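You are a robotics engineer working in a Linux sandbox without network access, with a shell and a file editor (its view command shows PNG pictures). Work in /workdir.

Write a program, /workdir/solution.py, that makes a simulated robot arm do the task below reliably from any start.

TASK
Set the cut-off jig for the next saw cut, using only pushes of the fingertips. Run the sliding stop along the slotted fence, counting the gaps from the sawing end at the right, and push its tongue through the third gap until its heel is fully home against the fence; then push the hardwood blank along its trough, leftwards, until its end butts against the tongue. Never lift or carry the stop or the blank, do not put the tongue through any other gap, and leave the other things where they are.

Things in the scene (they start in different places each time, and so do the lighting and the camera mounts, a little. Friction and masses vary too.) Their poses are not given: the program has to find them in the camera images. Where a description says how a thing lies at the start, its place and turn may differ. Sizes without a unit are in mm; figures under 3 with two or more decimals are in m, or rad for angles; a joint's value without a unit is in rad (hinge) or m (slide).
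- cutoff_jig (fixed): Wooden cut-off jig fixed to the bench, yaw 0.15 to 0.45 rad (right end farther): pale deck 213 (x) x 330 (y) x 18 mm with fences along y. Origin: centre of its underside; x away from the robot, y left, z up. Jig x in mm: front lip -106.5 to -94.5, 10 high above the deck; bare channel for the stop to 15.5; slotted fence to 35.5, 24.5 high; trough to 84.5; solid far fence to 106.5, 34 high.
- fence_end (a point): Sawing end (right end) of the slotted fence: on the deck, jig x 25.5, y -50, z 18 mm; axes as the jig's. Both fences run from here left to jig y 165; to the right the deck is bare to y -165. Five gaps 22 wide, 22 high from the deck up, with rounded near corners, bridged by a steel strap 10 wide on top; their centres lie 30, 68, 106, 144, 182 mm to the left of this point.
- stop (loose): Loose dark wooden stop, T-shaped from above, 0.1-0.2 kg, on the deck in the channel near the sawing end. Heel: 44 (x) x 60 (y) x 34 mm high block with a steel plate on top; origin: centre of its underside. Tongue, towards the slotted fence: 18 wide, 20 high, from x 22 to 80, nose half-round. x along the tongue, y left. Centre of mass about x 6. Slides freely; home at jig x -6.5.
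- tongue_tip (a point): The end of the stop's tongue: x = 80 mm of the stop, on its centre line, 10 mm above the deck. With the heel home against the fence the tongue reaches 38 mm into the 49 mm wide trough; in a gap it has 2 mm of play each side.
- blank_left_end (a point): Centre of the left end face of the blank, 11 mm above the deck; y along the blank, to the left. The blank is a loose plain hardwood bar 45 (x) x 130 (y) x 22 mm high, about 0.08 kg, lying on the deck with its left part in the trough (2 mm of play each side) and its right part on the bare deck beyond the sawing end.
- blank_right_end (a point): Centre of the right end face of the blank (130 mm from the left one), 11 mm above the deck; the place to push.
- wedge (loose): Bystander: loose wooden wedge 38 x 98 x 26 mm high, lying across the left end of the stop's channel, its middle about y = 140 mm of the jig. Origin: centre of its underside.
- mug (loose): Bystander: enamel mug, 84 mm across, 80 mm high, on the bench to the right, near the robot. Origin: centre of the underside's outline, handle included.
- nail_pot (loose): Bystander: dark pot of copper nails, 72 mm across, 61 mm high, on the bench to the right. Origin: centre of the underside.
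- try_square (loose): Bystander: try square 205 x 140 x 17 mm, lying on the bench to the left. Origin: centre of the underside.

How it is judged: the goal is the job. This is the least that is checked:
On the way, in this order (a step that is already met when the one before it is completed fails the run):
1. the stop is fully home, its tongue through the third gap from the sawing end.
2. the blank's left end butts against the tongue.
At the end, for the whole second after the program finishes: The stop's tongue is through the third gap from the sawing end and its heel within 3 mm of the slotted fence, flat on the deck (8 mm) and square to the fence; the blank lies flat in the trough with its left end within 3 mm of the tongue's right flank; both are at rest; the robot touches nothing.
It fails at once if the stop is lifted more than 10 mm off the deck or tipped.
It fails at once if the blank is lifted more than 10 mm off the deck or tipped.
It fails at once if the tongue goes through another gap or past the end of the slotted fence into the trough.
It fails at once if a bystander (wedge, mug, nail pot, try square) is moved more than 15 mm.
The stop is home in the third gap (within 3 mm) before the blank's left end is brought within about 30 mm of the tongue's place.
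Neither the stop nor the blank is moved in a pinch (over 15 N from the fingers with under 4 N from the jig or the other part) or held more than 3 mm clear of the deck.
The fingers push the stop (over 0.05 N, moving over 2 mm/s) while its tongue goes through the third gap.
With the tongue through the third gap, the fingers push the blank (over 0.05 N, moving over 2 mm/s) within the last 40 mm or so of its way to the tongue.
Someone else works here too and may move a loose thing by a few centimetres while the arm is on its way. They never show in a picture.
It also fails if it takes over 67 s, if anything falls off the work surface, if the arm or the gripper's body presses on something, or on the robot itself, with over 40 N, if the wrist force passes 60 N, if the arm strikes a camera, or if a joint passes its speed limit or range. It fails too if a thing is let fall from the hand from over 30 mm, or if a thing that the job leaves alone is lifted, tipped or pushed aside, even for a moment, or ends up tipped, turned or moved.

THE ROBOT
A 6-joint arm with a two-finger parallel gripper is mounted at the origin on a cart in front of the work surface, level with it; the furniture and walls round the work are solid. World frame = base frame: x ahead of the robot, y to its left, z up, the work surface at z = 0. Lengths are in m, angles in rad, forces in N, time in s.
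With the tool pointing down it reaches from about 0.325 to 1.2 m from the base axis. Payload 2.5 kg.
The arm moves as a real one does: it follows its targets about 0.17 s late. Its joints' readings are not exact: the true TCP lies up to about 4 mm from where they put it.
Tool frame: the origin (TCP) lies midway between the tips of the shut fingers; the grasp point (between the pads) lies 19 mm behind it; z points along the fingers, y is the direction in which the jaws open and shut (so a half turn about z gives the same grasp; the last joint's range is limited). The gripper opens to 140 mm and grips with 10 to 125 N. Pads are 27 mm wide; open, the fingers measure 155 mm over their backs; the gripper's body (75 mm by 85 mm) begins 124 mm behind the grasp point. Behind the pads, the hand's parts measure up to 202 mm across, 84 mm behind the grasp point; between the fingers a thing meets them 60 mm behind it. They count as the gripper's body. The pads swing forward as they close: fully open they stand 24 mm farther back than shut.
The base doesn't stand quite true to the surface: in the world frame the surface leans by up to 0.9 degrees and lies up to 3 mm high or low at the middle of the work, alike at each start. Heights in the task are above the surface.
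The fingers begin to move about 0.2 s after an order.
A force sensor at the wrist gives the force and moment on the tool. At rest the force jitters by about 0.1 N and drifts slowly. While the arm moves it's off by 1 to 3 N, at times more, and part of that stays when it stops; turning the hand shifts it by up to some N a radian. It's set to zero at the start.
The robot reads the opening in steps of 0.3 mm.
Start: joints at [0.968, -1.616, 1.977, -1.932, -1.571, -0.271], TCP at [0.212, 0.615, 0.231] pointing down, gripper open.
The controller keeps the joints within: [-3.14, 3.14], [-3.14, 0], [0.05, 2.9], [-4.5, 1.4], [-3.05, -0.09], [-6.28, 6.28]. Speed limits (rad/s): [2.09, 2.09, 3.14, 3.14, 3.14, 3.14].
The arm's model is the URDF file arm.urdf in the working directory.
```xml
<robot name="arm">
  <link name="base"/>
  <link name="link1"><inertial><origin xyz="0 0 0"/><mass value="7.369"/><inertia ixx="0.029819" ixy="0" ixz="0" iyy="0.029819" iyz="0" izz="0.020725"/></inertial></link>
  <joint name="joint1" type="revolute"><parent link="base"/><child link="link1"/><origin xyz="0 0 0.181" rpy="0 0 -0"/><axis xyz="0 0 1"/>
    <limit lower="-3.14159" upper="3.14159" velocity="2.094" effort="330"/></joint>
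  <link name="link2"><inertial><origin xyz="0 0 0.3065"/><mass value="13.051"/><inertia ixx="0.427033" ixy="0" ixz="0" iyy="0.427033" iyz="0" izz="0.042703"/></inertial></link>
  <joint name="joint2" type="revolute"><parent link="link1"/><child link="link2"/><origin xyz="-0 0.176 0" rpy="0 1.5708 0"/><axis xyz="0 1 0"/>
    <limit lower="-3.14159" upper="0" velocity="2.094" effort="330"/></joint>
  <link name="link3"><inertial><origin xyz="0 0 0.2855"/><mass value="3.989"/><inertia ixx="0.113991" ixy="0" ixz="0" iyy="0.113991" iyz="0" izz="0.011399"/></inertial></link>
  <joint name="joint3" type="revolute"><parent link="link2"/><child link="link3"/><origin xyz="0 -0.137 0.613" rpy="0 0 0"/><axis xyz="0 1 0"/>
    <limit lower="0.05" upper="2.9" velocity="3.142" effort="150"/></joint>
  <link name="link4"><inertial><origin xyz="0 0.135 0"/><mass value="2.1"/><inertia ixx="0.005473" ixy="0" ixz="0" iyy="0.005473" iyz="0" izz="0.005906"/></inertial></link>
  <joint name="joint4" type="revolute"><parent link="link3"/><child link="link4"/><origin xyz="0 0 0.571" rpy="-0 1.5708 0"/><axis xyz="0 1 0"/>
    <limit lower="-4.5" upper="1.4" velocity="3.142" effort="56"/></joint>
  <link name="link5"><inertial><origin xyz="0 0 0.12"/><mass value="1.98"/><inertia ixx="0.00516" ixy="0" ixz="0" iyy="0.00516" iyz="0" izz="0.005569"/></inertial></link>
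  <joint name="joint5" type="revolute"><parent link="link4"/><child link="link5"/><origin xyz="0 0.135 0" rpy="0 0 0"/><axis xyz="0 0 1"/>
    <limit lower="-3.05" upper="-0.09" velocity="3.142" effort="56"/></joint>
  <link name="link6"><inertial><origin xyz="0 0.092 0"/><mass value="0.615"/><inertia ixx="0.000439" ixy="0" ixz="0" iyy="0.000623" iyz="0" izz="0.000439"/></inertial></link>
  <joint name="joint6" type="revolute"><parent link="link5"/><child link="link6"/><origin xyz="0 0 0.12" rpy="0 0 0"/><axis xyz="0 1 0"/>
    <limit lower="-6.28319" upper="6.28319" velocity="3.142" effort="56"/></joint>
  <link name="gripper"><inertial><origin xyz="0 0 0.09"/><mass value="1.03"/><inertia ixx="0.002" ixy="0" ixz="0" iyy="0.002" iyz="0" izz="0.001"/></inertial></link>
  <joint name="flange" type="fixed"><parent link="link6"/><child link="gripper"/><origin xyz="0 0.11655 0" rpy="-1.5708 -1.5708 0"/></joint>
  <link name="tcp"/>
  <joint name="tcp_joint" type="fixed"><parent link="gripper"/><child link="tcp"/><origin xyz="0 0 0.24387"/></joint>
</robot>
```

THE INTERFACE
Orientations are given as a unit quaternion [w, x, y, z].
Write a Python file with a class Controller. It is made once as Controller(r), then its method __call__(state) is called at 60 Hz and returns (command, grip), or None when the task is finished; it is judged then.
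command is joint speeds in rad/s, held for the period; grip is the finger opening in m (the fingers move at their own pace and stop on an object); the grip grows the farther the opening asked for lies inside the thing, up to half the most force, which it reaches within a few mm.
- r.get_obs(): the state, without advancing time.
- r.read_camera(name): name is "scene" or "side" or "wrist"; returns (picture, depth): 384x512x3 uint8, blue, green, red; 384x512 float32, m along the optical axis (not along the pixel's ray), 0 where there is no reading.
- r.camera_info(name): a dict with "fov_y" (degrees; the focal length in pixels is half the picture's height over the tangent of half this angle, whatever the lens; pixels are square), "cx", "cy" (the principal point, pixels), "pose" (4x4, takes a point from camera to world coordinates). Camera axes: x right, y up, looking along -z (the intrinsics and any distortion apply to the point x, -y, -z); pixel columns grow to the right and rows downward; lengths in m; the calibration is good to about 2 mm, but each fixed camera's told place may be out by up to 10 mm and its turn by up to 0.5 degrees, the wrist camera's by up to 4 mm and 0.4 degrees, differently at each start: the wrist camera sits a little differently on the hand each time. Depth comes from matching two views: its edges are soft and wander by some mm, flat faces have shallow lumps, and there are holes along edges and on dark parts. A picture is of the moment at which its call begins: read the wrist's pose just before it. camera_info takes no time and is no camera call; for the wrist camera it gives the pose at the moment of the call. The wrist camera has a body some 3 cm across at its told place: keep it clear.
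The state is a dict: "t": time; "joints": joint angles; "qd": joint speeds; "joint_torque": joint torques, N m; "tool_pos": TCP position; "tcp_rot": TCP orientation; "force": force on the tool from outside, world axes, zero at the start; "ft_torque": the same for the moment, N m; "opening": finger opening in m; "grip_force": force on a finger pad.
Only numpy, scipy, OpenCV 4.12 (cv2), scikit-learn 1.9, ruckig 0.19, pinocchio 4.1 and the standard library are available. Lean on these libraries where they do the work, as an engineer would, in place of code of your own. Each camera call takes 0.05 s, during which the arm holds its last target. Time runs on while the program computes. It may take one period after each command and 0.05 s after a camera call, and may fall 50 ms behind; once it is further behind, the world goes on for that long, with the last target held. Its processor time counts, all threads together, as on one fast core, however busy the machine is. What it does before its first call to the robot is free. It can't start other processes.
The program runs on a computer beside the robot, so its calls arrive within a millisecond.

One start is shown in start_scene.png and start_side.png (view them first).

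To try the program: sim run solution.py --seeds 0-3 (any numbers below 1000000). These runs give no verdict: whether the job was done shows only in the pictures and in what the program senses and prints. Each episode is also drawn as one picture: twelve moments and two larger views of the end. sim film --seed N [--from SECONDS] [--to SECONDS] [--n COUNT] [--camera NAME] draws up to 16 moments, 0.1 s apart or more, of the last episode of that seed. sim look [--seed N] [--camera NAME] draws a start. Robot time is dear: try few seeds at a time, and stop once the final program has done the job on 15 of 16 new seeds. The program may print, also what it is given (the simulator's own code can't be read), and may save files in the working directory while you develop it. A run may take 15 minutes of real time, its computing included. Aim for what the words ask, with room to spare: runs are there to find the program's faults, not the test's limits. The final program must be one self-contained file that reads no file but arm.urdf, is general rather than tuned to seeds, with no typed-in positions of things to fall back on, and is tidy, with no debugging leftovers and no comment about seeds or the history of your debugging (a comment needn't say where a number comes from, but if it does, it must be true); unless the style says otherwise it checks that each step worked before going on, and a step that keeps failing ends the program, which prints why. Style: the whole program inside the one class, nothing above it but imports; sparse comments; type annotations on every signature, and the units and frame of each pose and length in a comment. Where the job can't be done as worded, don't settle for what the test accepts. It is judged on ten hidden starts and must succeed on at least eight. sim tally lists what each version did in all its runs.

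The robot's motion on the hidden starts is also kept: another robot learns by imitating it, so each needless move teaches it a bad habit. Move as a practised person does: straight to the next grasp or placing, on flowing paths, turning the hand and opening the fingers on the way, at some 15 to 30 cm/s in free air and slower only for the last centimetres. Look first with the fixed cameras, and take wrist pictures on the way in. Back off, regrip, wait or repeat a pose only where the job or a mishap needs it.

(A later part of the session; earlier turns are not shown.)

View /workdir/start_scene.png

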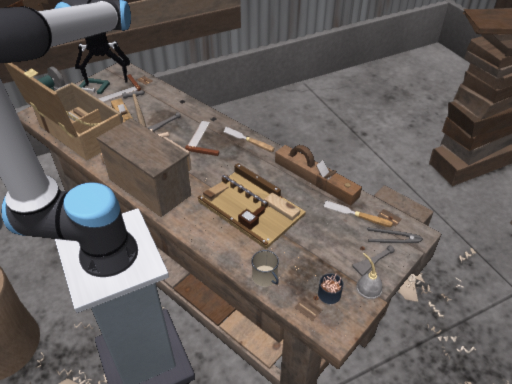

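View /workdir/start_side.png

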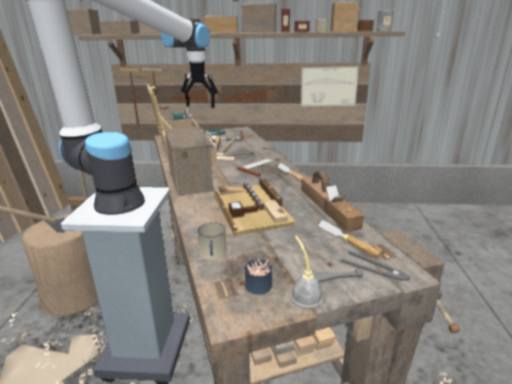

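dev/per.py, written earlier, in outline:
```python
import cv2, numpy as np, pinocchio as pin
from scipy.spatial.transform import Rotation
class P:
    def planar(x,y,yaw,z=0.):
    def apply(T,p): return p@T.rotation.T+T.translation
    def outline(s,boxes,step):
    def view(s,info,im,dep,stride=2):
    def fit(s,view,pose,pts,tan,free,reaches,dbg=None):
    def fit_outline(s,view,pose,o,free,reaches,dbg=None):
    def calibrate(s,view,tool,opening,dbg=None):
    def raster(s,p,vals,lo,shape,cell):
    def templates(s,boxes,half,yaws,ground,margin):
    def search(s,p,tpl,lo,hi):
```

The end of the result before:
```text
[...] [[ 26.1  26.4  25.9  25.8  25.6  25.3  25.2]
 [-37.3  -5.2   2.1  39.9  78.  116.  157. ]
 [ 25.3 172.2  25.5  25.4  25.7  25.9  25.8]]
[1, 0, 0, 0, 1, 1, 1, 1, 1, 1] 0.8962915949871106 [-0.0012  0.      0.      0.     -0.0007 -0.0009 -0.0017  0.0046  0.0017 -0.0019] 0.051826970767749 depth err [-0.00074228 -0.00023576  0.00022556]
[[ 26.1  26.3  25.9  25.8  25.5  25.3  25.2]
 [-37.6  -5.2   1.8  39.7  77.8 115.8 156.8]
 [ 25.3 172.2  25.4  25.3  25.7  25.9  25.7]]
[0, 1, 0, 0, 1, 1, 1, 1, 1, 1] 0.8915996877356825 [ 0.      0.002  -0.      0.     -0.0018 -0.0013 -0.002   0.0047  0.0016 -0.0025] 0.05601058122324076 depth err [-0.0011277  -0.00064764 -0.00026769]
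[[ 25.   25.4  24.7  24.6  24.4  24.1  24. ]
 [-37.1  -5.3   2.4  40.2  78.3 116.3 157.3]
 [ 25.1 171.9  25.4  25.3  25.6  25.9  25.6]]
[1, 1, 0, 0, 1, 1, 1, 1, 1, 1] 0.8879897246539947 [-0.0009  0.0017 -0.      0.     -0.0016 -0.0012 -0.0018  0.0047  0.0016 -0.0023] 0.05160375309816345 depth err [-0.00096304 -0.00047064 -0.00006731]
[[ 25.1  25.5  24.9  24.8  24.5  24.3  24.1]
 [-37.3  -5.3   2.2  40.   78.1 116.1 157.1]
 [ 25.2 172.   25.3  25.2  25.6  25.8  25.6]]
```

```bash
cd /workdir; cat > dev/t3.py <<'E'
import sys,pickle,time;sys.path.insert(0,'dev')
from per import *
np.set_printoptions(suppress=True,linewidth=200)
s=P();tool=lambda st:pin.SE3(Rotation.from_quat(st['tcp_rot'],scalar_first=True).as_matrix(),st['tool_pos'])
T_=[]
for k in range(12):
    D=pickle.load(open(f'dev/p_{k}.pkl','rb'));v=s.view(*D['wrist']);T=tool(D['st']);dbg=[]
    m,q=s.calibrate(v,T,D['st']['opening'],dbg)
    p=s.apply(m,v['points']);o=[]
    for sd in(-1,1):
        a=p[(abs(p[:,0])<.008)&(p[:,2]<-.035)&(p[:,2]>-.07)&(abs(p[:,1]-sd*.07)<.008)];o.append(np.median(a[:,1])*1e3)
    print(np.round(o,1),((m.translation-(T.inverse()*v['cam']).translation)*1e3).round(1))
    if k<4:
        big=cv2.resize(D['wrist'][1],None,fx=8,fy=8,interpolation=cv2.INTER_NEAREST)
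        for a,b,c in zip(*dbg[0]): cv2.circle(big,tuple((a*8+4).astype(int)),3,(0,200,0) if c else (0,0,255),-1)
        T_.append(np.hstack([big[1640:2200,1100:1500],big[1640:2200,2820:3220]]))
cv2.imwrite('dev/a.png',np.vstack([np.hstack(T_[i:i+2]) for i in(0,2)]))
E
python3 dev/t3.py
```

View /workdir/dev/a.png

```text
[-69.5  70.9] [2.8 1.  2.1]
[-69.3  70.3] [0.6 1.9 3.1]
[-69.9  70.3] [3.7 1.  0.7]
[-69.2  70.6] [2.2 4.7 2. ]
[-69.7  70.4] [-0.3  1.8 -1.6]
[-69.6  69.9] [-2.2  0.7 -0.1]
[-70.   70.9] [1.1 2.8 2.5]
[-69.4  70.5] [1.4 0.8 4.5]
[-69.4  69.6] [1.8 2.8 2.3]
[-69.4  70.3] [ 0.5 -0.   2.2]
[-69.4  70.9] [ 2.9  4.6 -0.7]
[-69.8  69.4] [ 4.   0.  -0.4]
```

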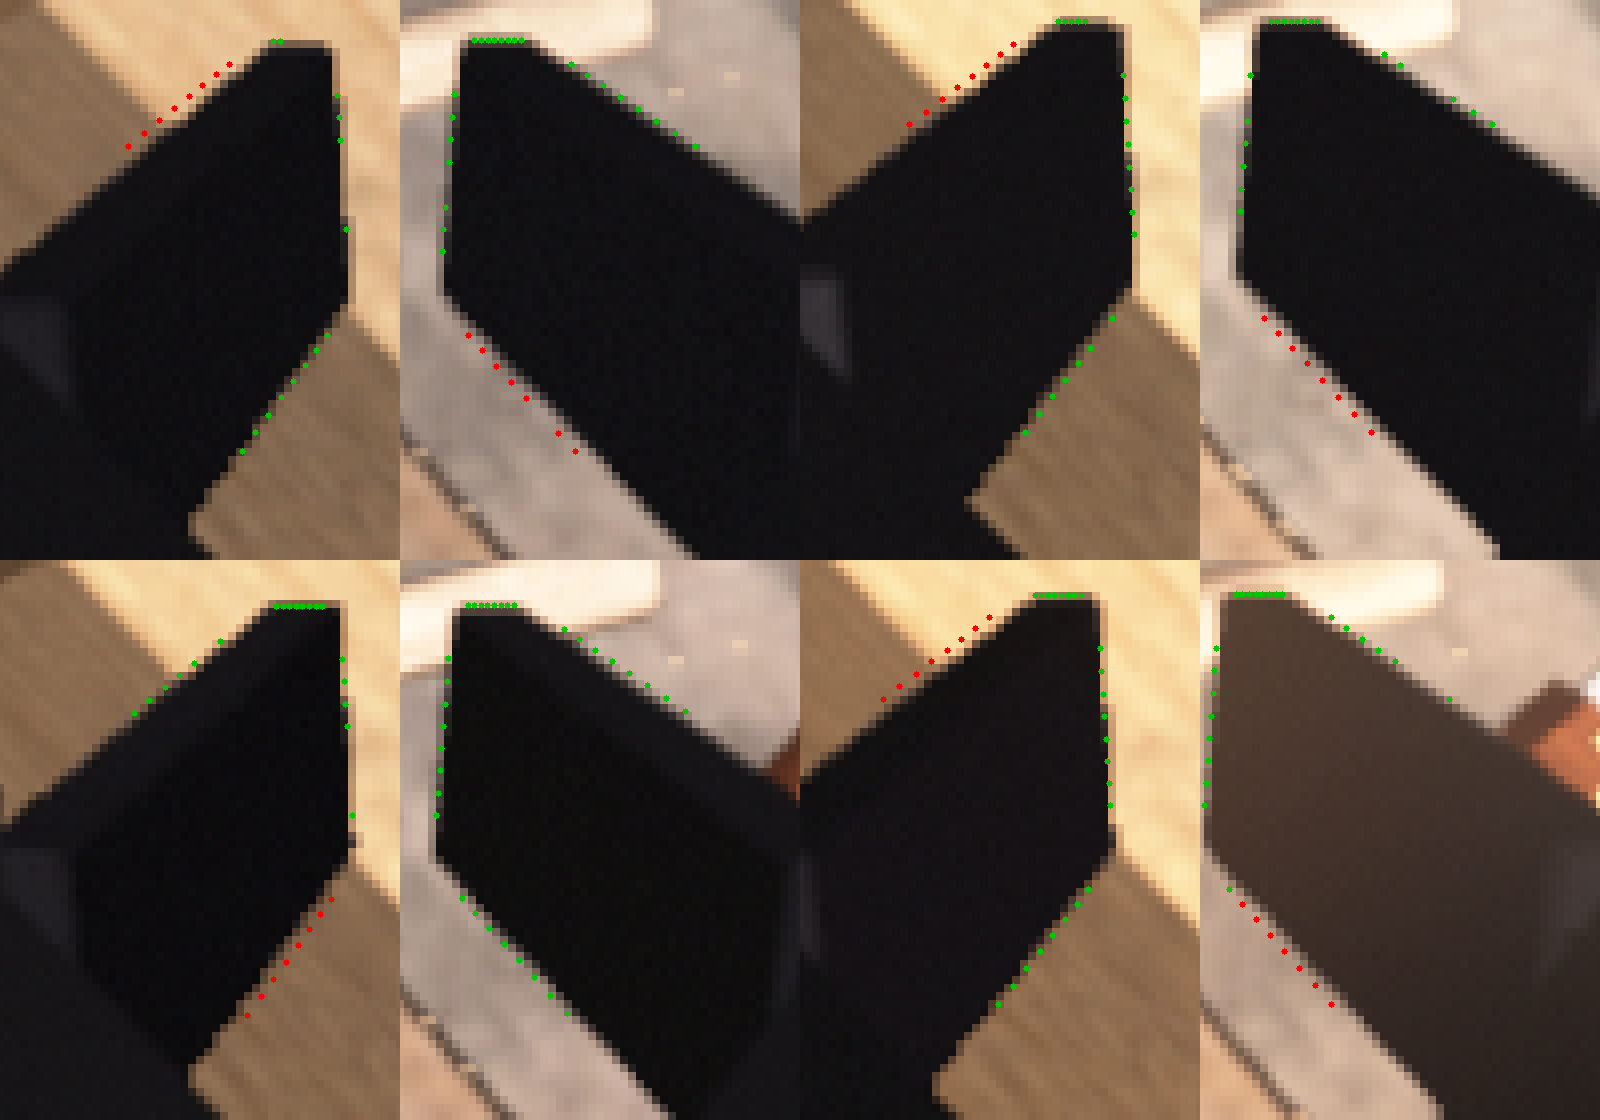

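```bash
cd /workdir; cat > solution.py <<'E'
from collections.abc import Callable, Generator, Sequence
from types import SimpleNamespace
from typing import Any

import cv2
import numpy as np
import pinocchio as pin
from scipy.spatial.transform import Rotation


class Controller:
    """Sets the cut-off jig with three fingertip pushes: stop along, stop home, blank up to the tongue.

    Lengths are in m, angles in rad, times in s, forces in N.
    Jig frame: the jig's axes, origin at the centre of the deck's top face.
    Hand pose: TCP x, y, z in the world frame, then heading, lean to the left and lean away from the robot.
    """

    Steps = Generator[tuple[np.ndarray, float], None, Any]

    # Boxes in each thing's own frame: x0, x1, y0, y1, z0, z1, and how far rounding sets the edges in.
    JIG = [(-0.1065, 0.1065, -0.165, 0.165, -0.018, 0.0, 0.0003),
           (-0.1065, -0.0945, -0.165, 0.165, 0.0, 0.010, 0.0006),
           (0.0845, 0.1065, -0.050, 0.165, 0.0, 0.034, 0.0007),
           (0.0205, 0.0305, -0.050, 0.165, 0.022, 0.0245, 0.0)] + [
        (0.0155, 0.0355, y0, y1, 0.0, 0.022, 0.0002) for y0, y1 in (
            (-0.050, -0.031), (-0.009, 0.007), (0.029, 0.045), (0.067, 0.083), (0.105, 0.121), (0.143, 0.165))]
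    STOP = [(0.022, 0.076, -0.009, 0.009, 0.0, 0.020, 0.0004), (-0.022, 0.022, -0.030, 0.030, 0.0, 0.034, 0.0008)]
    PLATE = [(-0.0145, 0.0145, -0.0205, 0.0205, 0.0345, 0.0345, 0.0)]
    BLANK = [(-0.0225, 0.0225, -0.065, 0.065, 0.0, 0.022, 0.0004)]
    BLANK_TOP = [(-0.0225, 0.0225, -0.065, 0.065, 0.022, 0.022, 0.0004)]

    GAP_Y, HOME_X, TROUGH_X = 0.056, -0.0065, 0.060  # jig frame: third gap, stop at home, trough's centre line
    RUN_X = -0.070  # jig frame: the stop's line along the channel, nose clear of the fence
    OPENING, PAD_HALF_WIDTH, PAD_THICKNESS = 0.016, 0.0135, 0.0075
    WRIST_OFFSET, WRIST_TO_TCP = 0.174, 0.3604  # the wrist centre: left of the arm's plane, behind the TCP
    SWING_LIMIT = -0.27  # joint 1: the shoulder meets the nail cabinet at about -0.31
    CELL = 0.0025  # height map cell
    PERIOD = 1 / 60
    ATTEMPTS = 3

    def __init__(self, r: Any) -> None:
        cv2.setNumThreads(1)
        self.r = r
        self.model = pin.buildModelFromUrdf("arm.urdf")
        self.data = self.model.createData()
        self.tcp = self.model.getFrameId("tcp")
        self.jig_edges = self.outline(self.JIG, 0.008)
        self.jig_maps = self.templates(self.JIG, (52, 74), np.linspace(-0.09, 0.09, 7), -0.018, 0.012)
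        # A part's pose and the corners of the region searched for it are in the jig frame.
        self.stop = SimpleNamespace(
            name="stop", pose=None, seen=-np.inf, boxes=self.STOP, region=((-0.08, -0.13), (0.0, 0.10)),
            edges=self.outline(self.STOP + self.PLATE, 0.003),
            maps=self.templates(self.STOP, (34, 18), np.linspace(-0.24, 0.24, 7), 0.0, 0.004))
        self.blank = SimpleNamespace(
            name="blank", pose=None, seen=-np.inf, boxes=self.BLANK, region=((0.05, -0.16), (0.07, 0.02)),
            edges=self.outline(self.BLANK + self.BLANK_TOP, 0.004),
            maps=self.templates(self.BLANK, (13, 30), np.linspace(-0.08, 0.08, 3), 0.0, 0.003))
        self.jig = pin.SE3.Identity()  # world frame
        self.jig_seen = -np.inf
        self.mount = pin.SE3.Identity()  # wrist camera, tool frame
        self.shot_time = -np.inf
        self.shot_tool = pin.SE3.Identity()  # tool at the last wrist picture, jig frame
        self.q = np.zeros(6)  # joint target
        self.goal = np.zeros(6)  # hand pose once all strokes have ended
        self.strokes: list[tuple[float, float, float, np.ndarray]] = []  # start, cruise time, ramp time, step
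        self.force = np.zeros(3)  # smoothed, world frame
        self.steps = self.job()

    def __call__(self, state: dict[str, Any]) -> tuple[np.ndarray, float] | None:
        self.force += 0.3 * (state["force"] - self.force)
        try:
            return next(self.steps, None)
        except RuntimeError as why:
            print(f"Gave up at {state['t']:.1f} s: {why}")
            return None

    # The job

    def job(self) -> Steps:
        self.survey()
        yield from self.fly_in()
        for _ in range(self.ATTEMPTS):
            if not self.stop_lined_up():
                yield from self.run_stop_along()
            if self.stop_lined_up() and not self.stop_home():
                yield from self.push_stop_home()
            if self.stop_home():
                break
        else:
            raise RuntimeError("the stop would not go home in the third gap")
        for _ in range(self.ATTEMPTS):
            yield from self.push_blank()
            if not self.stop_home():
                raise RuntimeError("the stop has left its place in the third gap")
            if self.blank_gap() < 0.0015:
                print(f"Done: heel {1e3 * (self.HOME_X - self.stop.pose.translation[0]):.1f} mm from the fence, "
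                      f"blank {1e3 * self.blank_gap():.1f} mm from the tongue, as seen by the wrist camera")
                return
        raise RuntimeError("the blank would not go up to the tongue")

    def fly_in(self) -> Steps:
        """Keep the starting height, above the cabinet, as far as the jig's left end."""
        over = 0.6 * self.beside(self.stop, 0.02, 0.05) + 0.4 * self.goal
        over[:3] = *self.jig.act(np.array([0.0, 0.17, 0.0]))[:2], self.goal[2]
        yield from self.leg(lambda: over, 0.28, ramp=0.6, look=False)

    def run_stop_along(self) -> Steps:
        stop = self.stop
        if stop.pose.translation[1] > self.GAP_Y:
            raise RuntimeError("the stop lies to the left of the third gap")
        yield from self.come_down(stop)
        reach = 0.030  # from the fingers to the stop's centre line, along jig y

        def pushed(short: float) -> np.ndarray:
            nonlocal reach
            seen = stop.pose.act(np.array([0.02, 0.0, 0.0]))[1] - self.contact(self.shot_tool, 0.034)[1]
            if stop.seen == self.shot_time and abs(seen - 0.030) < 0.004:
                reach = seen
            return self.pusher((self.RUN_X + 0.004, self.GAP_Y + 0.0007 - reach - short, 0.034), 0.018, 0.35)

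        if (yield from self.push(pushed, 0.08)):
            yield from self.leg(lambda: self.behind_stop(0.009, corner=True), 0.12)
            yield from self.confirm(stop)
        else:
            yield from self.lift_off((0.0, -0.008), stop)

    def push_stop_home(self) -> Steps:
        stop = self.stop
        if self.height() > 0.034:
            yield from self.leg(lambda: self.behind_stop(0.012, up=0.035), 0.15)
        if not (yield from self.leg(lambda: self.behind_stop(0.009), 0.10, guard=12.0)):
            yield from self.lift_off((-0.005, 0.0), stop)
            return
        if not self.stop_lined_up():
            yield from self.lift_off((-0.005, 0.0), stop)
            return
        reach = 0.022  # from the far finger's back to the stop's origin, along jig x

        def pushed(short: float) -> np.ndarray:
            nonlocal reach
            seen = stop.pose.translation[0] - self.contact(self.shot_tool, 0.034, back=True)[0]
            if stop.seen == self.shot_time and abs(seen - 0.022) < 0.004:
                reach = seen
            return self.pusher((self.HOME_X + 0.0007 - reach - short, self.GAP_Y + 0.001, 0.034), 0.016, 0.35, True)

        yield from self.push(pushed, 0.07)
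        yield from self.lift_off((-0.008, 0.0), stop)

    def push_blank(self) -> Steps:
        blank = self.blank
        yield from self.come_down(blank)
        if not self.stop_home():
            raise RuntimeError("the stop has left its place in the third gap")
        flank = self.flank_y()
        reach = 0.130  # from the fingers to the blank's left end, along jig y

        def pushed(short: float) -> np.ndarray:
            nonlocal reach
            seen = blank.pose.translation[1] + 0.065 - self.contact(self.shot_tool, 0.022)[1]
            if blank.seen == self.shot_time and abs(seen - 0.130) < 0.003:
                reach = seen
            return self.pusher((self.TROUGH_X, flank + 0.0007 - reach - short, 0.022), 0.015, 0.2)

        yield from self.push(pushed, 0.08)
        yield from self.lift_off((0.0, -0.010), blank, up=0.06)
        while self.strokes:
            yield from self.tick(look=True)

    def come_down(self, part: SimpleNamespace) -> Steps:
        """Bring the fingertips down at the part's right side, following it if it is moved."""
        for _ in range(self.ATTEMPTS):
            yield from self.leg(lambda: self.beside(part, 0.022, 0.05), 0.22, ramp=0.45)
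            yield from self.confirm(part)
            place = part.pose.translation.copy()

            def moved() -> bool:
                return np.linalg.norm(part.pose.translation - place) > 0.008

            if (yield from self.leg(lambda: self.beside(part, 0.010, 0.0), 0.11, guard=12.0, abort=moved)):
                return
            yield from self.lift_off((0.0, 0.0), part)
        raise RuntimeError(f"could not get the fingers down beside the {part.name}")

    def push(self, pushed: Callable[[float], np.ndarray], speed: float) -> Steps:
        """Push to pushed(0), the last centimetre slowly; False if something resisted."""
        if np.linalg.norm((pushed(0.0) - self.goal)[:3]) > 0.025:
            if not (yield from self.leg(lambda: pushed(0.010), speed, ramp=0.35, guard=12.0)):
                return False
        return (yield from self.leg(lambda: pushed(0.0), 0.025, ramp=0.25, guard=12.0, overlap=0.0))

    def lift_off(self, away: tuple[float, float], part: SimpleNamespace, up: float = 0.035) -> Steps:
        """Rise while drawing away (jig x, y), and see where the part was left."""
        target = self.goal + np.r_[self.jig.rotation @ (*away, up), 0.0, 0.0, 0.0]
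        target[4] = max(target[4], self.lean(target[:3], target[3], target[5]))
        yield from self.leg(lambda: target, 0.13)
        yield from self.confirm(part)

    def confirm(self, part: SimpleNamespace) -> Steps:
        """Go on only with a fresh sight of the part."""
        start = self.now()
        while part.seen < start - 0.15:
            if self.now() > start + 2.0:
                raise RuntimeError(f"cannot see the {part.name}")
            yield from self.tick(look=True)

    def stop_lined_up(self) -> bool:
        heel, nose = self.stop.pose.translation, self.stop.pose.act(np.array([0.07, 0.0, 0.0]))
        return abs(nose[1] - self.GAP_Y) < 0.006 and abs(heel[1] - self.GAP_Y) < 0.008

    def stop_home(self) -> bool:
        return self.stop_lined_up() and self.stop.pose.translation[0] > self.HOME_X - 0.002

    def flank_y(self) -> float:
        """Jig y of the tongue's right flank in the trough."""
        return min(self.stop.pose.act(np.array([x, -0.009, 0.0]))[1] for x in (0.044, 0.071))

    def blank_gap(self) -> float:
        return self.flank_y() - self.blank.pose.translation[1] - 0.065

    # Hand poses

    def beside(self, part: SimpleNamespace, gap: float, up: float) -> np.ndarray:
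        """Hand pose with the fingers' sides `gap` from the part's right face and `up` above pushing height."""
        if part is self.stop:
            return self.pusher(part.pose.act(np.array([0.004, -0.030, 0.034])) + (0.0, -gap, up), 0.018, 0.35)
        return self.pusher(part.pose.act(np.array([0.0, -0.065, 0.022])) + (0.0, -gap, up), 0.015, 0.2)

    def behind_stop(self, gap: float, up: float = 0.0, corner: bool = False) -> np.ndarray:
        """Hand pose with the far finger `gap` behind the heel: at its middle, or outside its right corner."""
        point = self.stop.pose.act(np.array([-0.022 - gap, -0.055 if corner else 0.0, 0.034 + up]))
        return self.pusher(point, 0.016, 0.35, True)

    def pusher(self, point: Sequence[float], depth: float, pitch: float, back: bool = False) -> np.ndarray:
        """Hand pose that puts the pushing face on `point` (jig frame), the lowest pad corner `depth` below it.

        The face is the two fingers' left sides, square to jig y, or the far finger's back, square to jig x.
        """
        point = self.jig.act(np.array(point))
        half_span = self.OPENING / 2 + self.PAD_THICKNESS
        yaw = pin.rpy.matrixToRpy(self.jig.rotation)[2]
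        tcp, heading = point, yaw
        for _ in range(3):
            lean = self.lean(tcp, heading, pitch)
            heading = yaw + back * np.arctan(np.tan(pitch) * np.sin(lean))
            turn = self.orientation(heading, lean, pitch)
            face = turn @ self.face(back)
            lowest = -self.PAD_HALF_WIDTH * abs(turn[2, 0]) - half_span * abs(turn[2, 1])
            tcp = point - face - turn[:, 2] * (depth + lowest - face[2]) / turn[2, 2]
        return np.r_[tcp, heading, lean, pitch]

    def face(self, back: bool) -> np.ndarray:
        """Middle of the pushing face's tip edge, tool frame."""
        return np.array([0.0, self.OPENING / 2 + self.PAD_THICKNESS, 0.0] if back else [self.PAD_HALF_WIDTH, 0.0, 0.0])

    def contact(self, tool: pin.SE3, height: float, back: bool = False) -> np.ndarray:
        """Where the pushing face's centre line crosses `height`; tool and result in the jig frame."""
        tip, axis = tool.act(self.face(back)), tool.rotation[:, 2]
        return tip + axis * (height - tip[2]) / axis[2]

    def lean(self, tcp: np.ndarray, heading: float, pitch: float) -> float:
        """The lean to the left with which the TCP (world frame) is reached within the swing limit."""
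        left = np.array([-np.sin(self.SWING_LIMIT), np.cos(self.SWING_LIMIT), 0.0])
        angle = heading - self.SWING_LIMIT
        needed = (self.WRIST_OFFSET - left @ tcp) / self.WRIST_TO_TCP - np.sin(angle) * np.sin(pitch)
        return np.arcsin(np.clip(needed / (np.cos(angle) * np.cos(pitch)), 0.15, 0.9))

    @staticmethod
    def orientation(heading: float, lean: float, pitch: float) -> np.ndarray:
        """Tool axes in the world frame; all zero is fingers down, camera to the left."""
        down = np.array([[0.0, 1.0, 0.0], [1.0, 0.0, 0.0], [0.0, 0.0, -1.0]])
        return Rotation.from_euler("ZXY", [heading, -lean, pitch]).as_matrix() @ down

    # Motion: overlapping straight strokes, which add up to a rounded path

    def now(self) -> float:
        return self.r.get_obs()["t"]

    def height(self) -> float:
        """Height of the TCP's goal above the deck."""
        return self.jig.actInv(self.goal[:3])[2]

    def stroke(self, target: np.ndarray, speed: float, ramp: float) -> float:
        """Add a stroke from the present goal to the target hand pose; returns when it starts to slow."""
        step = target - self.goal
        cruise = max(np.linalg.norm(step[:3]) / speed, np.linalg.norm(step[3:]) / 0.9, 0.05)
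        self.strokes.append((self.now(), cruise, ramp, step))
        self.goal = target.copy()
        return self.now() + cruise

    def reference(self, t: float) -> np.ndarray:
        """Hand pose at time t."""
        pose = self.goal.copy()
        for start, cruise, ramp, step in self.strokes:
            u = np.maximum([t - start, t - start - cruise], 0.0) / ramp
            area = np.where(u < 1, u ** 3 - u ** 4 / 2, u - 0.5)
            pose -= step * (1 - (area[0] - area[1]) * ramp / cruise)
        return pose

    def leg(self, target: Callable[[], np.ndarray], speed: float, ramp: float = 0.3, overlap: float = 1.0,
            guard: float = 25.0, look: bool = True, abort: Callable[[], bool] = bool) -> Steps:
        """Head for a hand pose that is revised after each picture; False if the force guard or abort ended it."""
        end = self.stroke(target(), speed, ramp) + ramp * (1 - overlap)
        while self.now() < end:
            shot = self.shot_time
            yield from self.tick(look)
            if np.linalg.norm(self.force) > guard:
                self.halt()
                if guard >= 25.0:
                    raise RuntimeError("the hand ran into something")
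                return False
            if abort():
                return False
            if self.shot_time > shot:
                large = np.linalg.norm((target() - self.goal)[:3]) > 0.004
                slows = self.stroke(target(), min(speed, 0.12), 0.25)
                end = max(end, slows) if large else end
        return True

    def halt(self) -> None:
        """Drop all strokes and ease back to where the hand now is."""
        state = self.r.get_obs()
        self.goal, self.strokes = self.reference(state["t"]), []
        self.stroke(self.hand_pose(self.tool(state)), 0.2, 0.1)

    def tick(self, look: bool) -> Steps:
        t = self.now()
        shoot = look and t > self.shot_time + 0.2
        self.strokes = [s for s in self.strokes if t < sum(s[:3])]
        # The target is held during a picture, so it is first sent half that time ahead.
        q = self.solve(self.reference(t + self.PERIOD + 0.025 * shoot))
        if q[0] < self.SWING_LIMIT - 0.025:
            raise RuntimeError("out of reach without striking the cabinet")
        command = (q - self.q) / self.PERIOD
        command /= max(1.0, np.max(np.abs(command) / (0.85 * self.model.velocityLimit)))
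        self.q += command * self.PERIOD
        yield command, self.OPENING
        if shoot:
            self.look()

    def solve(self, hand: np.ndarray) -> np.ndarray:
        """Joint angles for a hand pose, next to the present target."""
        q, turn = self.q.copy(), self.orientation(*hand[3:])
        for _ in range(2):
            jacobian = pin.computeFrameJacobian(self.model, self.data, q, self.tcp, pin.LOCAL_WORLD_ALIGNED)
            pin.framesForwardKinematics(self.model, self.data, q)
            at = self.data.oMf[self.tcp]
            q += np.linalg.solve(jacobian, np.r_[hand[:3] - at.translation, pin.log3(turn @ at.rotation.T)])
        return q

    @staticmethod
    def tool(state: dict[str, Any]) -> pin.SE3:
        """Tool pose, world frame."""
        return pin.SE3(Rotation.from_quat(state["tcp_rot"], scalar_first=True).as_matrix(), np.array(state["tool_pos"]))

    def hand_pose(self, tool: pin.SE3) -> np.ndarray:
        angles = Rotation.from_matrix(tool.rotation @ self.orientation(0.0, 0.0, 0.0).T).as_euler("ZXY")
        return np.r_[tool.translation, angles * (1, -1, 1)]

    # Seeing

    def survey(self) -> None:
        """Calibrate the wrist camera, and place the jig and its parts roughly with the fixed cameras."""
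        state = self.r.get_obs()
        self.q = np.array(state["joints"])
        self.goal = self.hand_pose(self.tool(state))
        self.calibrate(self.view("wrist", 8), self.tool(state), state["opening"])
        views = [self.view(name, 1) for name in ("scene", "side")]
        self.find_jig(views)
        points = np.vstack([self.apply(self.level(v, self.jig).actInv(v.camera), v.points) for v in views])
        points = points[points[:, 2] < 0.045]
        for part in (self.stop, self.blank):
            found, score = self.search(points, part.maps, *part.region)
            if score <= 0:
                raise RuntimeError(f"cannot find the {part.name}")
            part.pose = self.planar(*found.translation[:2], 0.0)

    def look(self) -> None:
        """Take a wrist picture and update the jig and whichever parts show clearly."""
        state = self.r.get_obs()
        view = self.view("wrist", 2)
        self.shot_time = state["t"]
        view.camera = self.tool(state) * self.mount
        in_tool = self.apply(self.mount, view.points)
        view.points = view.points[(in_tool[:, 0] > self.PAD_HALF_WIDTH + 0.006) | (in_tool[:, 2] > 0.003)]

        jig = self.level(view, self.jig)
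        if state["t"] > self.jig_seen + 1.0:
            shift, score = self.search(self.low_points(view, jig), self.jig_maps, (-0.03, -0.03), (0.03, 0.03))
            if score < 1000:
                return
            jig = self.level(view, jig * shift)
        jig, quality = self.fit_outline(view, jig, self.jig_edges)
        if quality < 0.45:
            return
        self.jig, self.jig_seen = jig, state["t"]
        self.shot_tool = jig.actInv(self.tool(state))

        points = self.without(self.low_points(view, jig), pin.SE3.Identity(), self.JIG[1:4] + [
            (0.0155, 0.0355, -0.050, 0.165)])
        for part, other in ((self.stop, self.blank), (self.blank, self.stop)):
            rough, score = self.search(self.without(points, other.pose, other.boxes), part.maps, *part.region)
            if score > 130:
                pose, quality = self.fit_outline(view, jig * rough, part.edges)
                if quality > 0.45:
                    part.pose, part.seen = jig.actInv(pose), state["t"]

    def view(self, name: str, stride: int) -> SimpleNamespace:
        """A picture, its camera (world frame; x right, y down, z ahead) and its points (camera frame)."""
        info = self.r.camera_info(name)
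        image, depth = self.r.read_camera(name)
        focal = depth.shape[0] / 2 / np.tan(np.radians(info["fov_y"]) / 2)
        centre = np.array([info["cx"], info["cy"]])
        rows, cols = np.array(np.nonzero(depth[::stride, ::stride])) * stride
        z = depth[rows, cols]
        return SimpleNamespace(
            focal=focal, centre=centre, camera=pin.SE3(info["pose"] @ np.diag([1.0, -1.0, -1.0, 1.0])),
            image=image.astype(np.float32), far=cv2.dilate(depth, np.ones((3, 3), np.uint8)),
            points=np.c_[(cols - centre[0]) / focal * z, (rows - centre[1]) / focal * z, z], pixels=(rows, cols))

    def calibrate(self, view: SimpleNamespace, tool: pin.SE3, opening: float) -> None:
        """Place the wrist camera on the hand by the outlines of the wide open pads (tool frame)."""
        blur = 0.0004  # black edges show this far inside their place
        x, inner, outer = self.PAD_HALF_WIDTH - blur, opening / 2 + blur, opening / 2 + self.PAD_THICKNESS - blur
        tip, points, tangents = -0.024, [], []
        for side in (-1, 1):
            for u in np.linspace(0.2, 0.8, 8):
                points += [(x, side * (inner + (outer - inner) * u), tip), (x * (2 * u - 1), side * inner, tip),
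                           (x, side * outer, tip - 0.04 * u), (-x, side * inner, tip - 0.04 * u)]
                tangents += [(0.0, 1.0, 0.0), (1.0, 0.0, 0.0), (0.0, 0.0, 1.0), (0.0, 0.0, 1.0)]
        view.far[:] = np.inf
        seen, quality = self.fit(view, tool, np.array(points), np.array(tangents), [0, 1, 2, 5], (10, 6, 3, 2))
        self.mount = (seen if quality > 0.6 else tool).actInv(view.camera)

    def find_jig(self, views: list[SimpleNamespace]) -> None:
        """Match the jig's heights and its deck's yellow against a plan of the bench (world frame)."""
        cell, corner, shape = 0.005, np.array([0.2, -0.5]), (140, 200)
        points = np.vstack([self.apply(v.camera, v.points) for v in views])
        bgr = np.vstack([v.image[v.pixels] for v in views])
        keep = points[:, 2] > -0.03
        points, bgr = points[keep], bgr[keep]
        plans = []
        for values in (np.minimum(points[:, 2], 0.06), (bgr[:, 1] - bgr[:, 0]) / (bgr.sum(1) + 30)):
            mean, known = self.raster(points, values, corner, shape, cell)
            plans.append(cv2.GaussianBlur(mean, (0, 0), 1) / (cv2.GaussianBlur(known, (0, 0), 1) + 1e-3))
        a, b = np.mgrid[-32:33, -42:43] * cell
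        best = (-np.inf,)
        for yaw in np.linspace(0.15, 0.45, 9):
            x, y = a * np.cos(yaw) + b * np.sin(yaw), b * np.cos(yaw) - a * np.sin(yaw)
            deck = (abs(x) < 0.1065) & (abs(y) < 0.165)
            heights = deck * (0.018 + (y > -0.05) * (0.034 * (x > 0.0845) + 0.015 * (abs(x - 0.0255) < 0.01)))
            scores = sum(cv2.matchTemplate(plan, cv2.GaussianBlur(model.astype(np.float32), (0, 0), 1),
                                           cv2.TM_CCOEFF_NORMED) for plan, model in zip(plans, (heights, deck)))
            _, score, _, (j, i) = cv2.minMaxLoc(scores)
            best = max(best, (score, *(corner + cell * np.array([i + 32.5, j + 42.5])), yaw))
        if best[0] < 0.9:
            raise RuntimeError("cannot find the jig")
        self.jig = self.planar(*best[1:], z=0.018)

    def level(self, view: SimpleNamespace, jig: pin.SE3) -> pin.SE3:
        """The jig's pose (world frame), raised and tilted onto the deck that the depth shows."""
        p = self.apply(jig.actInv(view.camera), view.points)
        p = p[(abs(p[:, 0]) < 0.09) & (abs(p[:, 1]) < 0.15) & (abs(p[:, 2]) < 0.015)]
        if len(p) < 300:
            return jig
        basis, plane = np.c_[np.ones(len(p)), p[:, :2]], np.array([np.median(p[:, 2]), 0.0, 0.0])
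        for tolerance in (0.004, 0.002, 0.0012):
            near = abs(basis @ plane - p[:, 2]) < tolerance
            plane = np.linalg.solve(basis[near].T @ basis[near] + np.diag([1e-6, 0.02, 0.02]), p[near, 2] @ basis[near])
        return jig * pin.exp6(np.array([0.0, 0.0, plane[0], plane[2], -plane[1], 0.0]))

    def low_points(self, view: SimpleNamespace, jig: pin.SE3) -> np.ndarray:
        """The points on and around the jig, jig frame."""
        p = self.apply(jig.actInv(view.camera), view.points)
        return p[(p[:, 2] < 0.045) & (p[:, 2] > -0.03) & (abs(p[:, 0]) < 0.16)]

    def without(self, points: np.ndarray, pose: pin.SE3, boxes: list[tuple]) -> np.ndarray:
        """Drop the raised points (jig frame) that belong to the boxes of a thing at `pose`."""
        x, y, z = self.apply(pose.inverse(), points).T
        taken = np.zeros(len(points), bool)
        for x0, x1, y0, y1, *_ in boxes:
            taken |= (x > x0 - 0.002) & (x < x1 + 0.002) & (y > y0 - 0.002) & (y < y1 + 0.002)
        return points[~(taken & (z > 0.004))]

    def templates(self, boxes: list[tuple], half: tuple[int, int], yaws: np.ndarray, ground: float,
                  margin: float) -> list[tuple[float, np.ndarray]]:
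        """Per yaw, the weights of 1, h and h^2 that score a map cell as 1 - ((h - model) / 0.012)^2."""
        a, b = np.mgrid[-half[0]:half[0] + 1, -half[1]:half[1] + 1] * self.CELL
        maps = []
        for yaw in yaws:
            x, y = a * np.cos(yaw) + b * np.sin(yaw), b * np.cos(yaw) - a * np.sin(yaw)
            model, used = np.full(x.shape, ground), np.zeros(x.shape)
            for x0, x1, y0, y1, _, top, _ in boxes:
                outside = np.max([x0 - x, x - x1, y0 - y, y - y1], axis=0)
                model = np.maximum(model, ground + (top - ground) * np.clip(0.5 - outside / self.CELL, 0, 1))
                used[outside < margin] = 1
            weights = np.stack([0.012 ** 2 - model ** 2, 2 * model, -np.ones(x.shape)], -1) / 0.012 ** 2
            maps.append((yaw, (weights * used[..., None]).astype(np.float32)))
        return maps

    def search(self, points: np.ndarray, maps: list[tuple[float, np.ndarray]], low: tuple[float, float],
               high: tuple[float, float]) -> tuple[pin.SE3, float]:
        """Best pose of a template with its origin between two corners, and its score; all in the points' frame."""
        size, low = np.array(maps[0][1].shape[:2]), np.array(low)
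        shape = tuple(np.round((high - low) / self.CELL).astype(int) + size)
        h, known = self.raster(points, np.clip(points[:, 2], -0.02, 0.036), low - size / 2 * self.CELL, shape, self.CELL)
        powers, best = np.stack([known, h, h * h], -1), (-np.inf,)
        for yaw, weights in maps:
            _, score, _, (j, i) = cv2.minMaxLoc(cv2.matchTemplate(powers, weights, cv2.TM_CCORR))
            best = max(best, (score, low[0] + i * self.CELL, low[1] + j * self.CELL, yaw))
        return self.planar(*best[1:]), best[0]

    @staticmethod
    def raster(points: np.ndarray, values: np.ndarray, corner: np.ndarray, shape: tuple[int, int],
               cell: float) -> tuple[np.ndarray, np.ndarray]:
        """Mean value in each x, y cell, and which cells hold any point."""
        i, j = np.floor((points[:, :2] - corner) / cell).astype(int).T
        inside = (i >= 0) & (i < shape[0]) & (j >= 0) & (j < shape[1])
        index = (i * shape[1] + j)[inside]
        count, total = (np.bincount(index, w, shape[0] * shape[1]).reshape(shape) for w in (None, values[inside]))
        return (total / np.maximum(count, 1)).astype(np.float32), (count > 0).astype(np.float32)

    @staticmethod
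    def outline(boxes: list[tuple], step: float) -> np.ndarray:
        """Samples of the boxes' upright faces: x, y, bottom z, top z, outward normal x, y."""
        rows = []
        for x0, x1, y0, y1, z0, z1, inset in boxes:
            xs, ys = (np.linspace(a + 0.003, b - 0.003, max(4, int((b - a) / step))) for a, b in ((x0, x1), (y0, y1)))
            heights = min(z0 + inset, z1 - inset), z1 - inset
            rows += [(x - n * inset, y, *heights, n, 0) for x, n in ((x0, -1), (x1, 1)) for y in ys]
            rows += [(x, y - n * inset, *heights, 0, n) for y, n in ((y0, -1), (y1, 1)) for x in xs]
        return np.array(rows)

    def fit_outline(self, view: SimpleNamespace, pose: pin.SE3, edges: np.ndarray) -> tuple[pin.SE3, float]:
        """Slide and turn a thing (world frame) in its own plane until its silhouette fits the picture."""
        eye = pose.actInv(view.camera.translation)
        facing = ((eye[:2] - edges[:, :2]) * edges[:, 4:]).sum(1) > 0
        points = np.c_[edges[:, :2], np.where(facing, edges[:, 2], edges[:, 3])]
        return self.fit(view, pose, points, np.c_[-edges[:, 5], edges[:, 4], np.zeros(len(edges))], [0, 1, 5], (4, 2, 2))

    def fit(self, view: SimpleNamespace, pose: pin.SE3, points: np.ndarray, tangents: np.ndarray, free: list[int],
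            reaches: tuple[int, ...]) -> tuple[pin.SE3, float]:
        """Move a pose (world frame) along its free twist axes until its edge points lie on colour edges.

        Each round searches `reach` pixels across the edges. Also returns the share of visible points that fit.
        """
        damping = np.diag(np.array([0.003, 0.003, 0.003, 0.03, 0.03, 0.03])[free] ** -2)
        for reach in reaches:
            relative = view.camera.actInv(pose)
            p = self.apply(relative, points)
            ray = p[:, :2] / np.maximum(p[:, 2:], 0.01)
            pixel = view.centre + view.focal * ray
            shown = ((pixel > reach + 2) & (pixel < np.array(view.far.shape[::-1]) - reach - 3)).all(1)
            col, row = np.round(pixel[shown]).astype(int).T
            shown[shown] = view.far[row, col] > p[shown, 2] - 0.008
            if shown.sum() < 20:
                return pose, 0.0
            p, ray, pixel, along = p[shown], ray[shown], pixel[shown], tangents[shown] @ relative.rotation.T
            normal = (along[:, :2] - ray * along[:, 2:])[:, ::-1] * (1, -1)
            normal /= np.linalg.norm(normal, axis=1, keepdims=True)

            k = np.arange(-reach - 1, reach + 1.1, 0.5)
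            lines = (pixel[:, None] + k[:, None] * normal[:, None]).astype(np.float32)
            colours = cv2.remap(view.image, lines, None, cv2.INTER_LINEAR)
            contrast, k = np.linalg.norm(colours[:, 2:] - colours[:, :-2], axis=2), k[1:-1]
            peak = (contrast * np.exp(-0.5 * (k / reach) ** 2)).argmax(1)
            around = contrast ** 2 * (abs(k - k[peak, None]) <= 1) + 1e-9
            offset = around @ k / around.sum(1)
            strength = np.minimum(around.max(1) / 30 ** 2, 1)

            slide = view.focal / p[:, 2:] * np.c_[normal, -(normal * ray).sum(1)] @ relative.rotation
            jacobian, twist = np.c_[slide, np.cross(points[shown], slide)][:, free], np.zeros(6)
            for scale in (reach, reach / 2, reach / 4 + 0.2):
                weighted = jacobian.T * strength / (1 + ((offset - jacobian @ twist[free]) / scale) ** 2) ** 2
                twist[free] = np.linalg.solve(weighted @ jacobian + damping, weighted @ offset)
            pose = pose * pin.exp6(twist)
        return pose, np.mean((abs(offset - jacobian @ twist[free]) < 1) & (strength > 0.2))

    @staticmethod
    def planar(x: float, y: float, yaw: float, z: float = 0.0) -> pin.SE3:
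        return pin.SE3(pin.rpy.rpyToMatrix(0.0, 0.0, float(yaw)), np.array([x, y, z], float))

    @staticmethod
    def apply(pose: pin.SE3, points: np.ndarray) -> np.ndarray:
        return points @ pose.rotation.T + pose.translation
E
cat > dev/wrap.txt <<'E'

import pickle, time, os
Base = Controller
class Rec:
    def __init__(s, r): s.r = r; s.pics = []
    def get_obs(s): return s.r.get_obs()
    def camera_info(s, n): return s.r.camera_info(n)
    def read_camera(s, n):
        st = s.r.get_obs(); i = s.r.camera_info(n); p = s.r.read_camera(n); s.pics.append((n, st, (i, *p))); return p
class Controller(Base):
    def __init__(s, r):
        super().__init__(Rec(r)); s.log = []; s.txt = []
    def __call__(s, st):
        o = super().__call__(st); s.log.append((st, s.q.copy(), s.force.copy()))
        if o is None:
            for n in ('side', 'scene'): s.r.read_camera(n)
            name = '%03d_%03d' % (s.j0[0] * 1e3, s.j0[1] * 1e3 + 500)
            pickle.dump((s.r.pics, s.log), open(f'/workdir/dev/r_{name}.pkl', 'wb'))
            open(f'/workdir/dev/r_{name}.txt', 'w').write('\n'.join(s.txt) + '\n'); print(name, 'legs', sum('leg' in x for x in s.txt), 'failed', sum('False' in x for x in s.txt), 'minq1', min(l[0]['joints'][0] for l in s.log).round(3))
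        return o
    def f(s, T): return '%6.1f %6.1f %4.0f' % (*T.translation[:2] * 1e3, pin.rpy.matrixToRpy(T.rotation)[2] * 1e3)
    def survey(s):
        s.j0 = (0, 0); super().survey(); s.j0 = s.jig.translation.copy(); s.txt.append(f'{s.now():.2f} survey {s.f(s.jig)} | {s.f(s.stop.pose)} | {s.f(s.blank.pose)} mount {s.mount.translation.round(4)}')
    def look(s):
        t = time.process_time(); super().look(); t = time.process_time() - t; m = lambda x: '*' if x == s.shot_time else ' '
        c = s.shot_tool.translation * 1e3
        s.txt.append(f'{s.shot_time:5.2f} J{m(s.jig_seen)}{s.f(s.jig)} {s.jig.translation[2]*1e3:4.1f} S{m(s.stop.seen)}{s.f(s.stop.pose)} B{m(s.blank.seen)}{s.f(s.blank.pose)} tcp {c[0]:4.0f} {c[1]:4.0f} {c[2]:3.0f} '
          f'r {s.stop.pose.translation[1]*1e3-s.contact(s.shot_tool,.034)[1]*1e3:5.1f} {s.stop.pose.translation[0]*1e3-s.contact(s.shot_tool,.034,True)[0]*1e3:5.1f} {s.blank.pose.translation[1]*1e3+65-s.contact(s.shot_tool,.022)[1]*1e3:5.1f} F {(s.jig.rotation.T@s.force).round(1)} {t*1e3:.0f}ms')
    def leg(s, *a, **k):
        import sys
        s.txt.append(f'{s.now():5.2f} leg {sys._getframe(1).f_code.co_name} {a[1]}')
        ok = yield from super().leg(*a, **k)
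        if not ok: s.txt.append('False')
        return ok
E
cat > dev/go.sh <<'E'
cd /workdir; cat solution.py dev/wrap.txt > dev/rec.py; sim run dev/rec.py --seeds $1
E
cat > dev/t.py <<'E'
import sys,pickle,time;sys.path.insert(0,'.')
from solution import *
class R:
    def __init__(s,d):s.d=d
    def get_obs(s):return s.d['st']
    def camera_info(s,n):return s.d[n][0]
    def read_camera(s,n):return s.d[n][1:]
for k in range(12):
    c=Controller(R(pickle.load(open(f'dev/p_{k}.pkl','rb'))))
    o=c.search;sc=[];c.search=lambda *a:(lambda r:(sc.append(round(r[1])),r)[1])(o(*a))
    o2=c.fit;c.fit=lambda *a:(lambda r:(sc.append(round(r[1],2)),r)[1])(o2(*a))
    t=time.time();c.survey();t=time.time()-t
    print(k,c.jig.translation.round(3),c.stop.pose.translation.round(3),c.blank.pose.translation.round(3),sc,((c.mount.translation-[.0664,-.0088,-.2241])*1e3).round(1),round(t,2))
h=c.pusher((-.066,-.06,.034),.018,.35);T=c.jig.actInv(pin.SE3(c.orientation(*h[3:]),h[:3]));print(h,c.contact(T,.034),[T.act(np.array([x,y,0]))[2] for x in(-.0135,.0135) for y in(-.0155,.0155)])
E
OMP_NUM_THREADS=1 python3 dev/t.py
```

```text
0 [ 0.502 -0.062  0.018] [-0.068 -0.023  0.   ] [ 0.053 -0.017  0.   ] [np.float64(1.0), 130, 131] [2.8 1.1 1. ] 0.19
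1 [0.572 0.037 0.018] [-0.068 -0.053  0.   ] [ 0.07 -0.08  0.  ] [np.float64(1.0), 70, 243] [0.6 1.8 1.9] 0.16
2 [0.582 0.037 0.018] [-0.068 -0.03   0.   ] [ 0.065 -0.072  0.   ] [np.float64(1.0), 88, 253] [ 3.5  0.8 -0.3] 0.16
3 [0.562 0.012 0.018] [-0.068 -0.042  0.   ] [ 0.06  -0.075  0.   ] [np.float64(1.0), 72, 269] [2.3 4.7 0.7] 0.16
Traceback (most recent call last):
  File "/workdir/dev/t.py", line 12, in <module>
    t=time.time();c.survey();t=time.time()-t
                  ~~~~~~~~^^
  File "/workdir/solution.py", line 375, in survey
    raise RuntimeError(f"cannot find the {part.name}")
RuntimeError: cannot find the stop
```

```bash
cd /workdir; python3 - <<'E'
s=open('solution.py').read()
a=s.index("        points = points[points[:, 2] < 0.045]\n        for part in (self.stop, self.blank):");b=s.index("    def look(self)")
s=s[:a]+'''        for part, x, length in ((self.stop, self.RUN_X, 0.060), (self.blank, self.TROUGH_X, 0.130)):
            lane = points[(abs(points[:, 0] - x) < 0.018) & (points[:, 2] < 0.045)]
            ys = np.arange(part.region[0][1], part.region[1][1], 0.003)
            under = abs(lane[:, 1] - ys[:, None]) < length / 2
            heights = under @ lane[:, 2] / np.maximum(under.sum(1), 20)
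            if heights.max() < 0.008:
                raise RuntimeError(f"cannot find the {part.name}")
            part.pose = self.planar(x, ys[heights.argmax()], 0.0)

'''+s[b:]
open('solution.py','w').write(s)
E
OMP_NUM_THREADS=1 python3 dev/t.py
```

```text
0 [ 0.502 -0.062  0.018] [-0.07  -0.016  0.   ] [ 0.06 -0.01  0.  ] [np.float64(1.0)] [2.8 1.1 1. ] 0.09
1 [0.572 0.037 0.018] [-0.07  -0.049  0.   ] [ 0.06  -0.079  0.   ] [np.float64(1.0)] [0.6 1.8 1.9] 0.08
2 [0.582 0.037 0.018] [-0.07  -0.028  0.   ] [ 0.06  -0.067  0.   ] [np.float64(1.0)] [ 3.5  0.8 -0.3] 0.08
3 [0.562 0.012 0.018] [-0.07  -0.043  0.   ] [ 0.06  -0.073  0.   ] [np.float64(1.0)] [2.3 4.7 0.7] 0.09
Traceback (most recent call last):
  File "/workdir/dev/t.py", line 12, in <module>
    t=time.time();c.survey();t=time.time()-t
                  ~~~~~~~~^^
  File "/workdir/solution.py", line 377, in survey
    raise RuntimeError(f"cannot find the {part.name}")
RuntimeError: cannot find the blank
```

```bash
cd /workdir; cat > dev/t4.py <<'E'
exec(open('dev/t.py').read().split('for k in')[0])
for k in range(12):
    c=Controller(R(pickle.load(open(f'dev/p_{k}.pkl','rb'))))
    vs=[c.view(n,1) for n in('scene','side')];c.find_jig(vs)
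    for v in vs:
        p=c.apply(c.jig.actInv(v.camera),v.points);m=(abs(p[:,0])<.09)&(abs(p[:,1])<.15)
        L=c.jig.actInv(c.level(v,c.jig));print(k,np.percentile(p[m,2]*1e3,[10,30,50,90]).round(1),(L.translation*1e3).round(1),pin.rpy.matrixToRpy(L.rotation).round(3))
E
python3 dev/t4.py
```

```text
0 [ 3.6  8.9 13.6 32.2] [ 0.  -0.   8.8] [0.007 0.006 0.   ]
0 [-5.9 -2.1  1.7 19.7] [-0.   0.  -0.5] [0.006 0.012 0.   ]
1 [-13.6  -8.8  -4.1  15.2] [ 0.   0.  -5.2] [ 0.002 -0.004 -0.   ]
1 [-13.7 -10.4  -6.1   9.5] [-0.   0.  -6.9] [0.005 0.007 0.   ]
2 [-4.   1.7  7.1 24.9] [-0.  -0.   3.2] [ 0.005 -0.011 -0.   ]
2 [-3.5  1.4  7.4 24.2] [ 0.  -0.   2.8] [0.009 0.003 0.   ]
3 [-11.3  -6.1  -0.8  18.7] [-0.   0.  -3.3] [0.001 0.001 0.   ]
3 [-13.1  -7.9  -3.5  16.6] [ 0.  -0.  -5.2] [-0.003 -0.006  0.   ]
4 [-4.9  0.3  4.6 20.4] [-0. -0.  2.] [ 0.002 -0.001 -0.   ]
4 [-579.3   -7.7   -2.9   17.8] [ 0.   0.  -2.8] [ 0.002 -0.005 -0.   ]
5 [-9.2 -4.6 -0.3 16.2] [ 0.   0.  -1.8] [ 0.004 -0.004 -0.   ]
5 [-1.   5.1  8.  25.3] [ 0.  -0.   5.7] [0.001 0.011 0.   ]
6 [-3.2  1.6  6.1 20.4] [ 0.  -0.   3.5] [0.004 0.001 0.   ]
6 [-3.2  0.4  4.  23.3] [-0.  -0.   1.7] [ 0.008 -0.006 -0.   ]
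7 [ 3.4  9.2 14.3 29.8] [-0.  -0.   8.8] [ 0.002 -0.003 -0.   ]
7 [-6.6 -1.1  2.5 22.1] [0.  0.  0.1] [-0.001  0.008 -0.   ]
8 [-5.636e+02 -4.000e-01  5.200e+00  2.350e+01] [0.  0.  3.2] [-0.002  0.001 -0.   ]
8 [-11.1  -4.6   0.2  17.9] [-0.   0.  -1.3] [0.007 0.004 0.   ]
9 [12.8 17.9 23.  41.1] [-0.1  0.  13.2] [-0.001 -0.009  0.   ]
9 [-822.8   -6.5   -2.1   19.4] [ 0.  0. -3.] [ 0.006 -0.004 -0.   ]
10 [ 2.6  7.3 12.  30.5] [ 0. -0.  7.] [0.004 0.005 0.   ]
10 [-571.9 -514.1    2.9   25.4] [-0.  -0.   4.1] [ 0.014 -0.    -0.   ]
11 [-6.6 -2.2  2.3 20.1] [ 0.   0.  -0.3] [ 0.007 -0.003 -0.   ]
11 [ 2.   5.   9.2 23.9] [ 0.  -0.   5.2] [0.007 0.001 0.   ]
```

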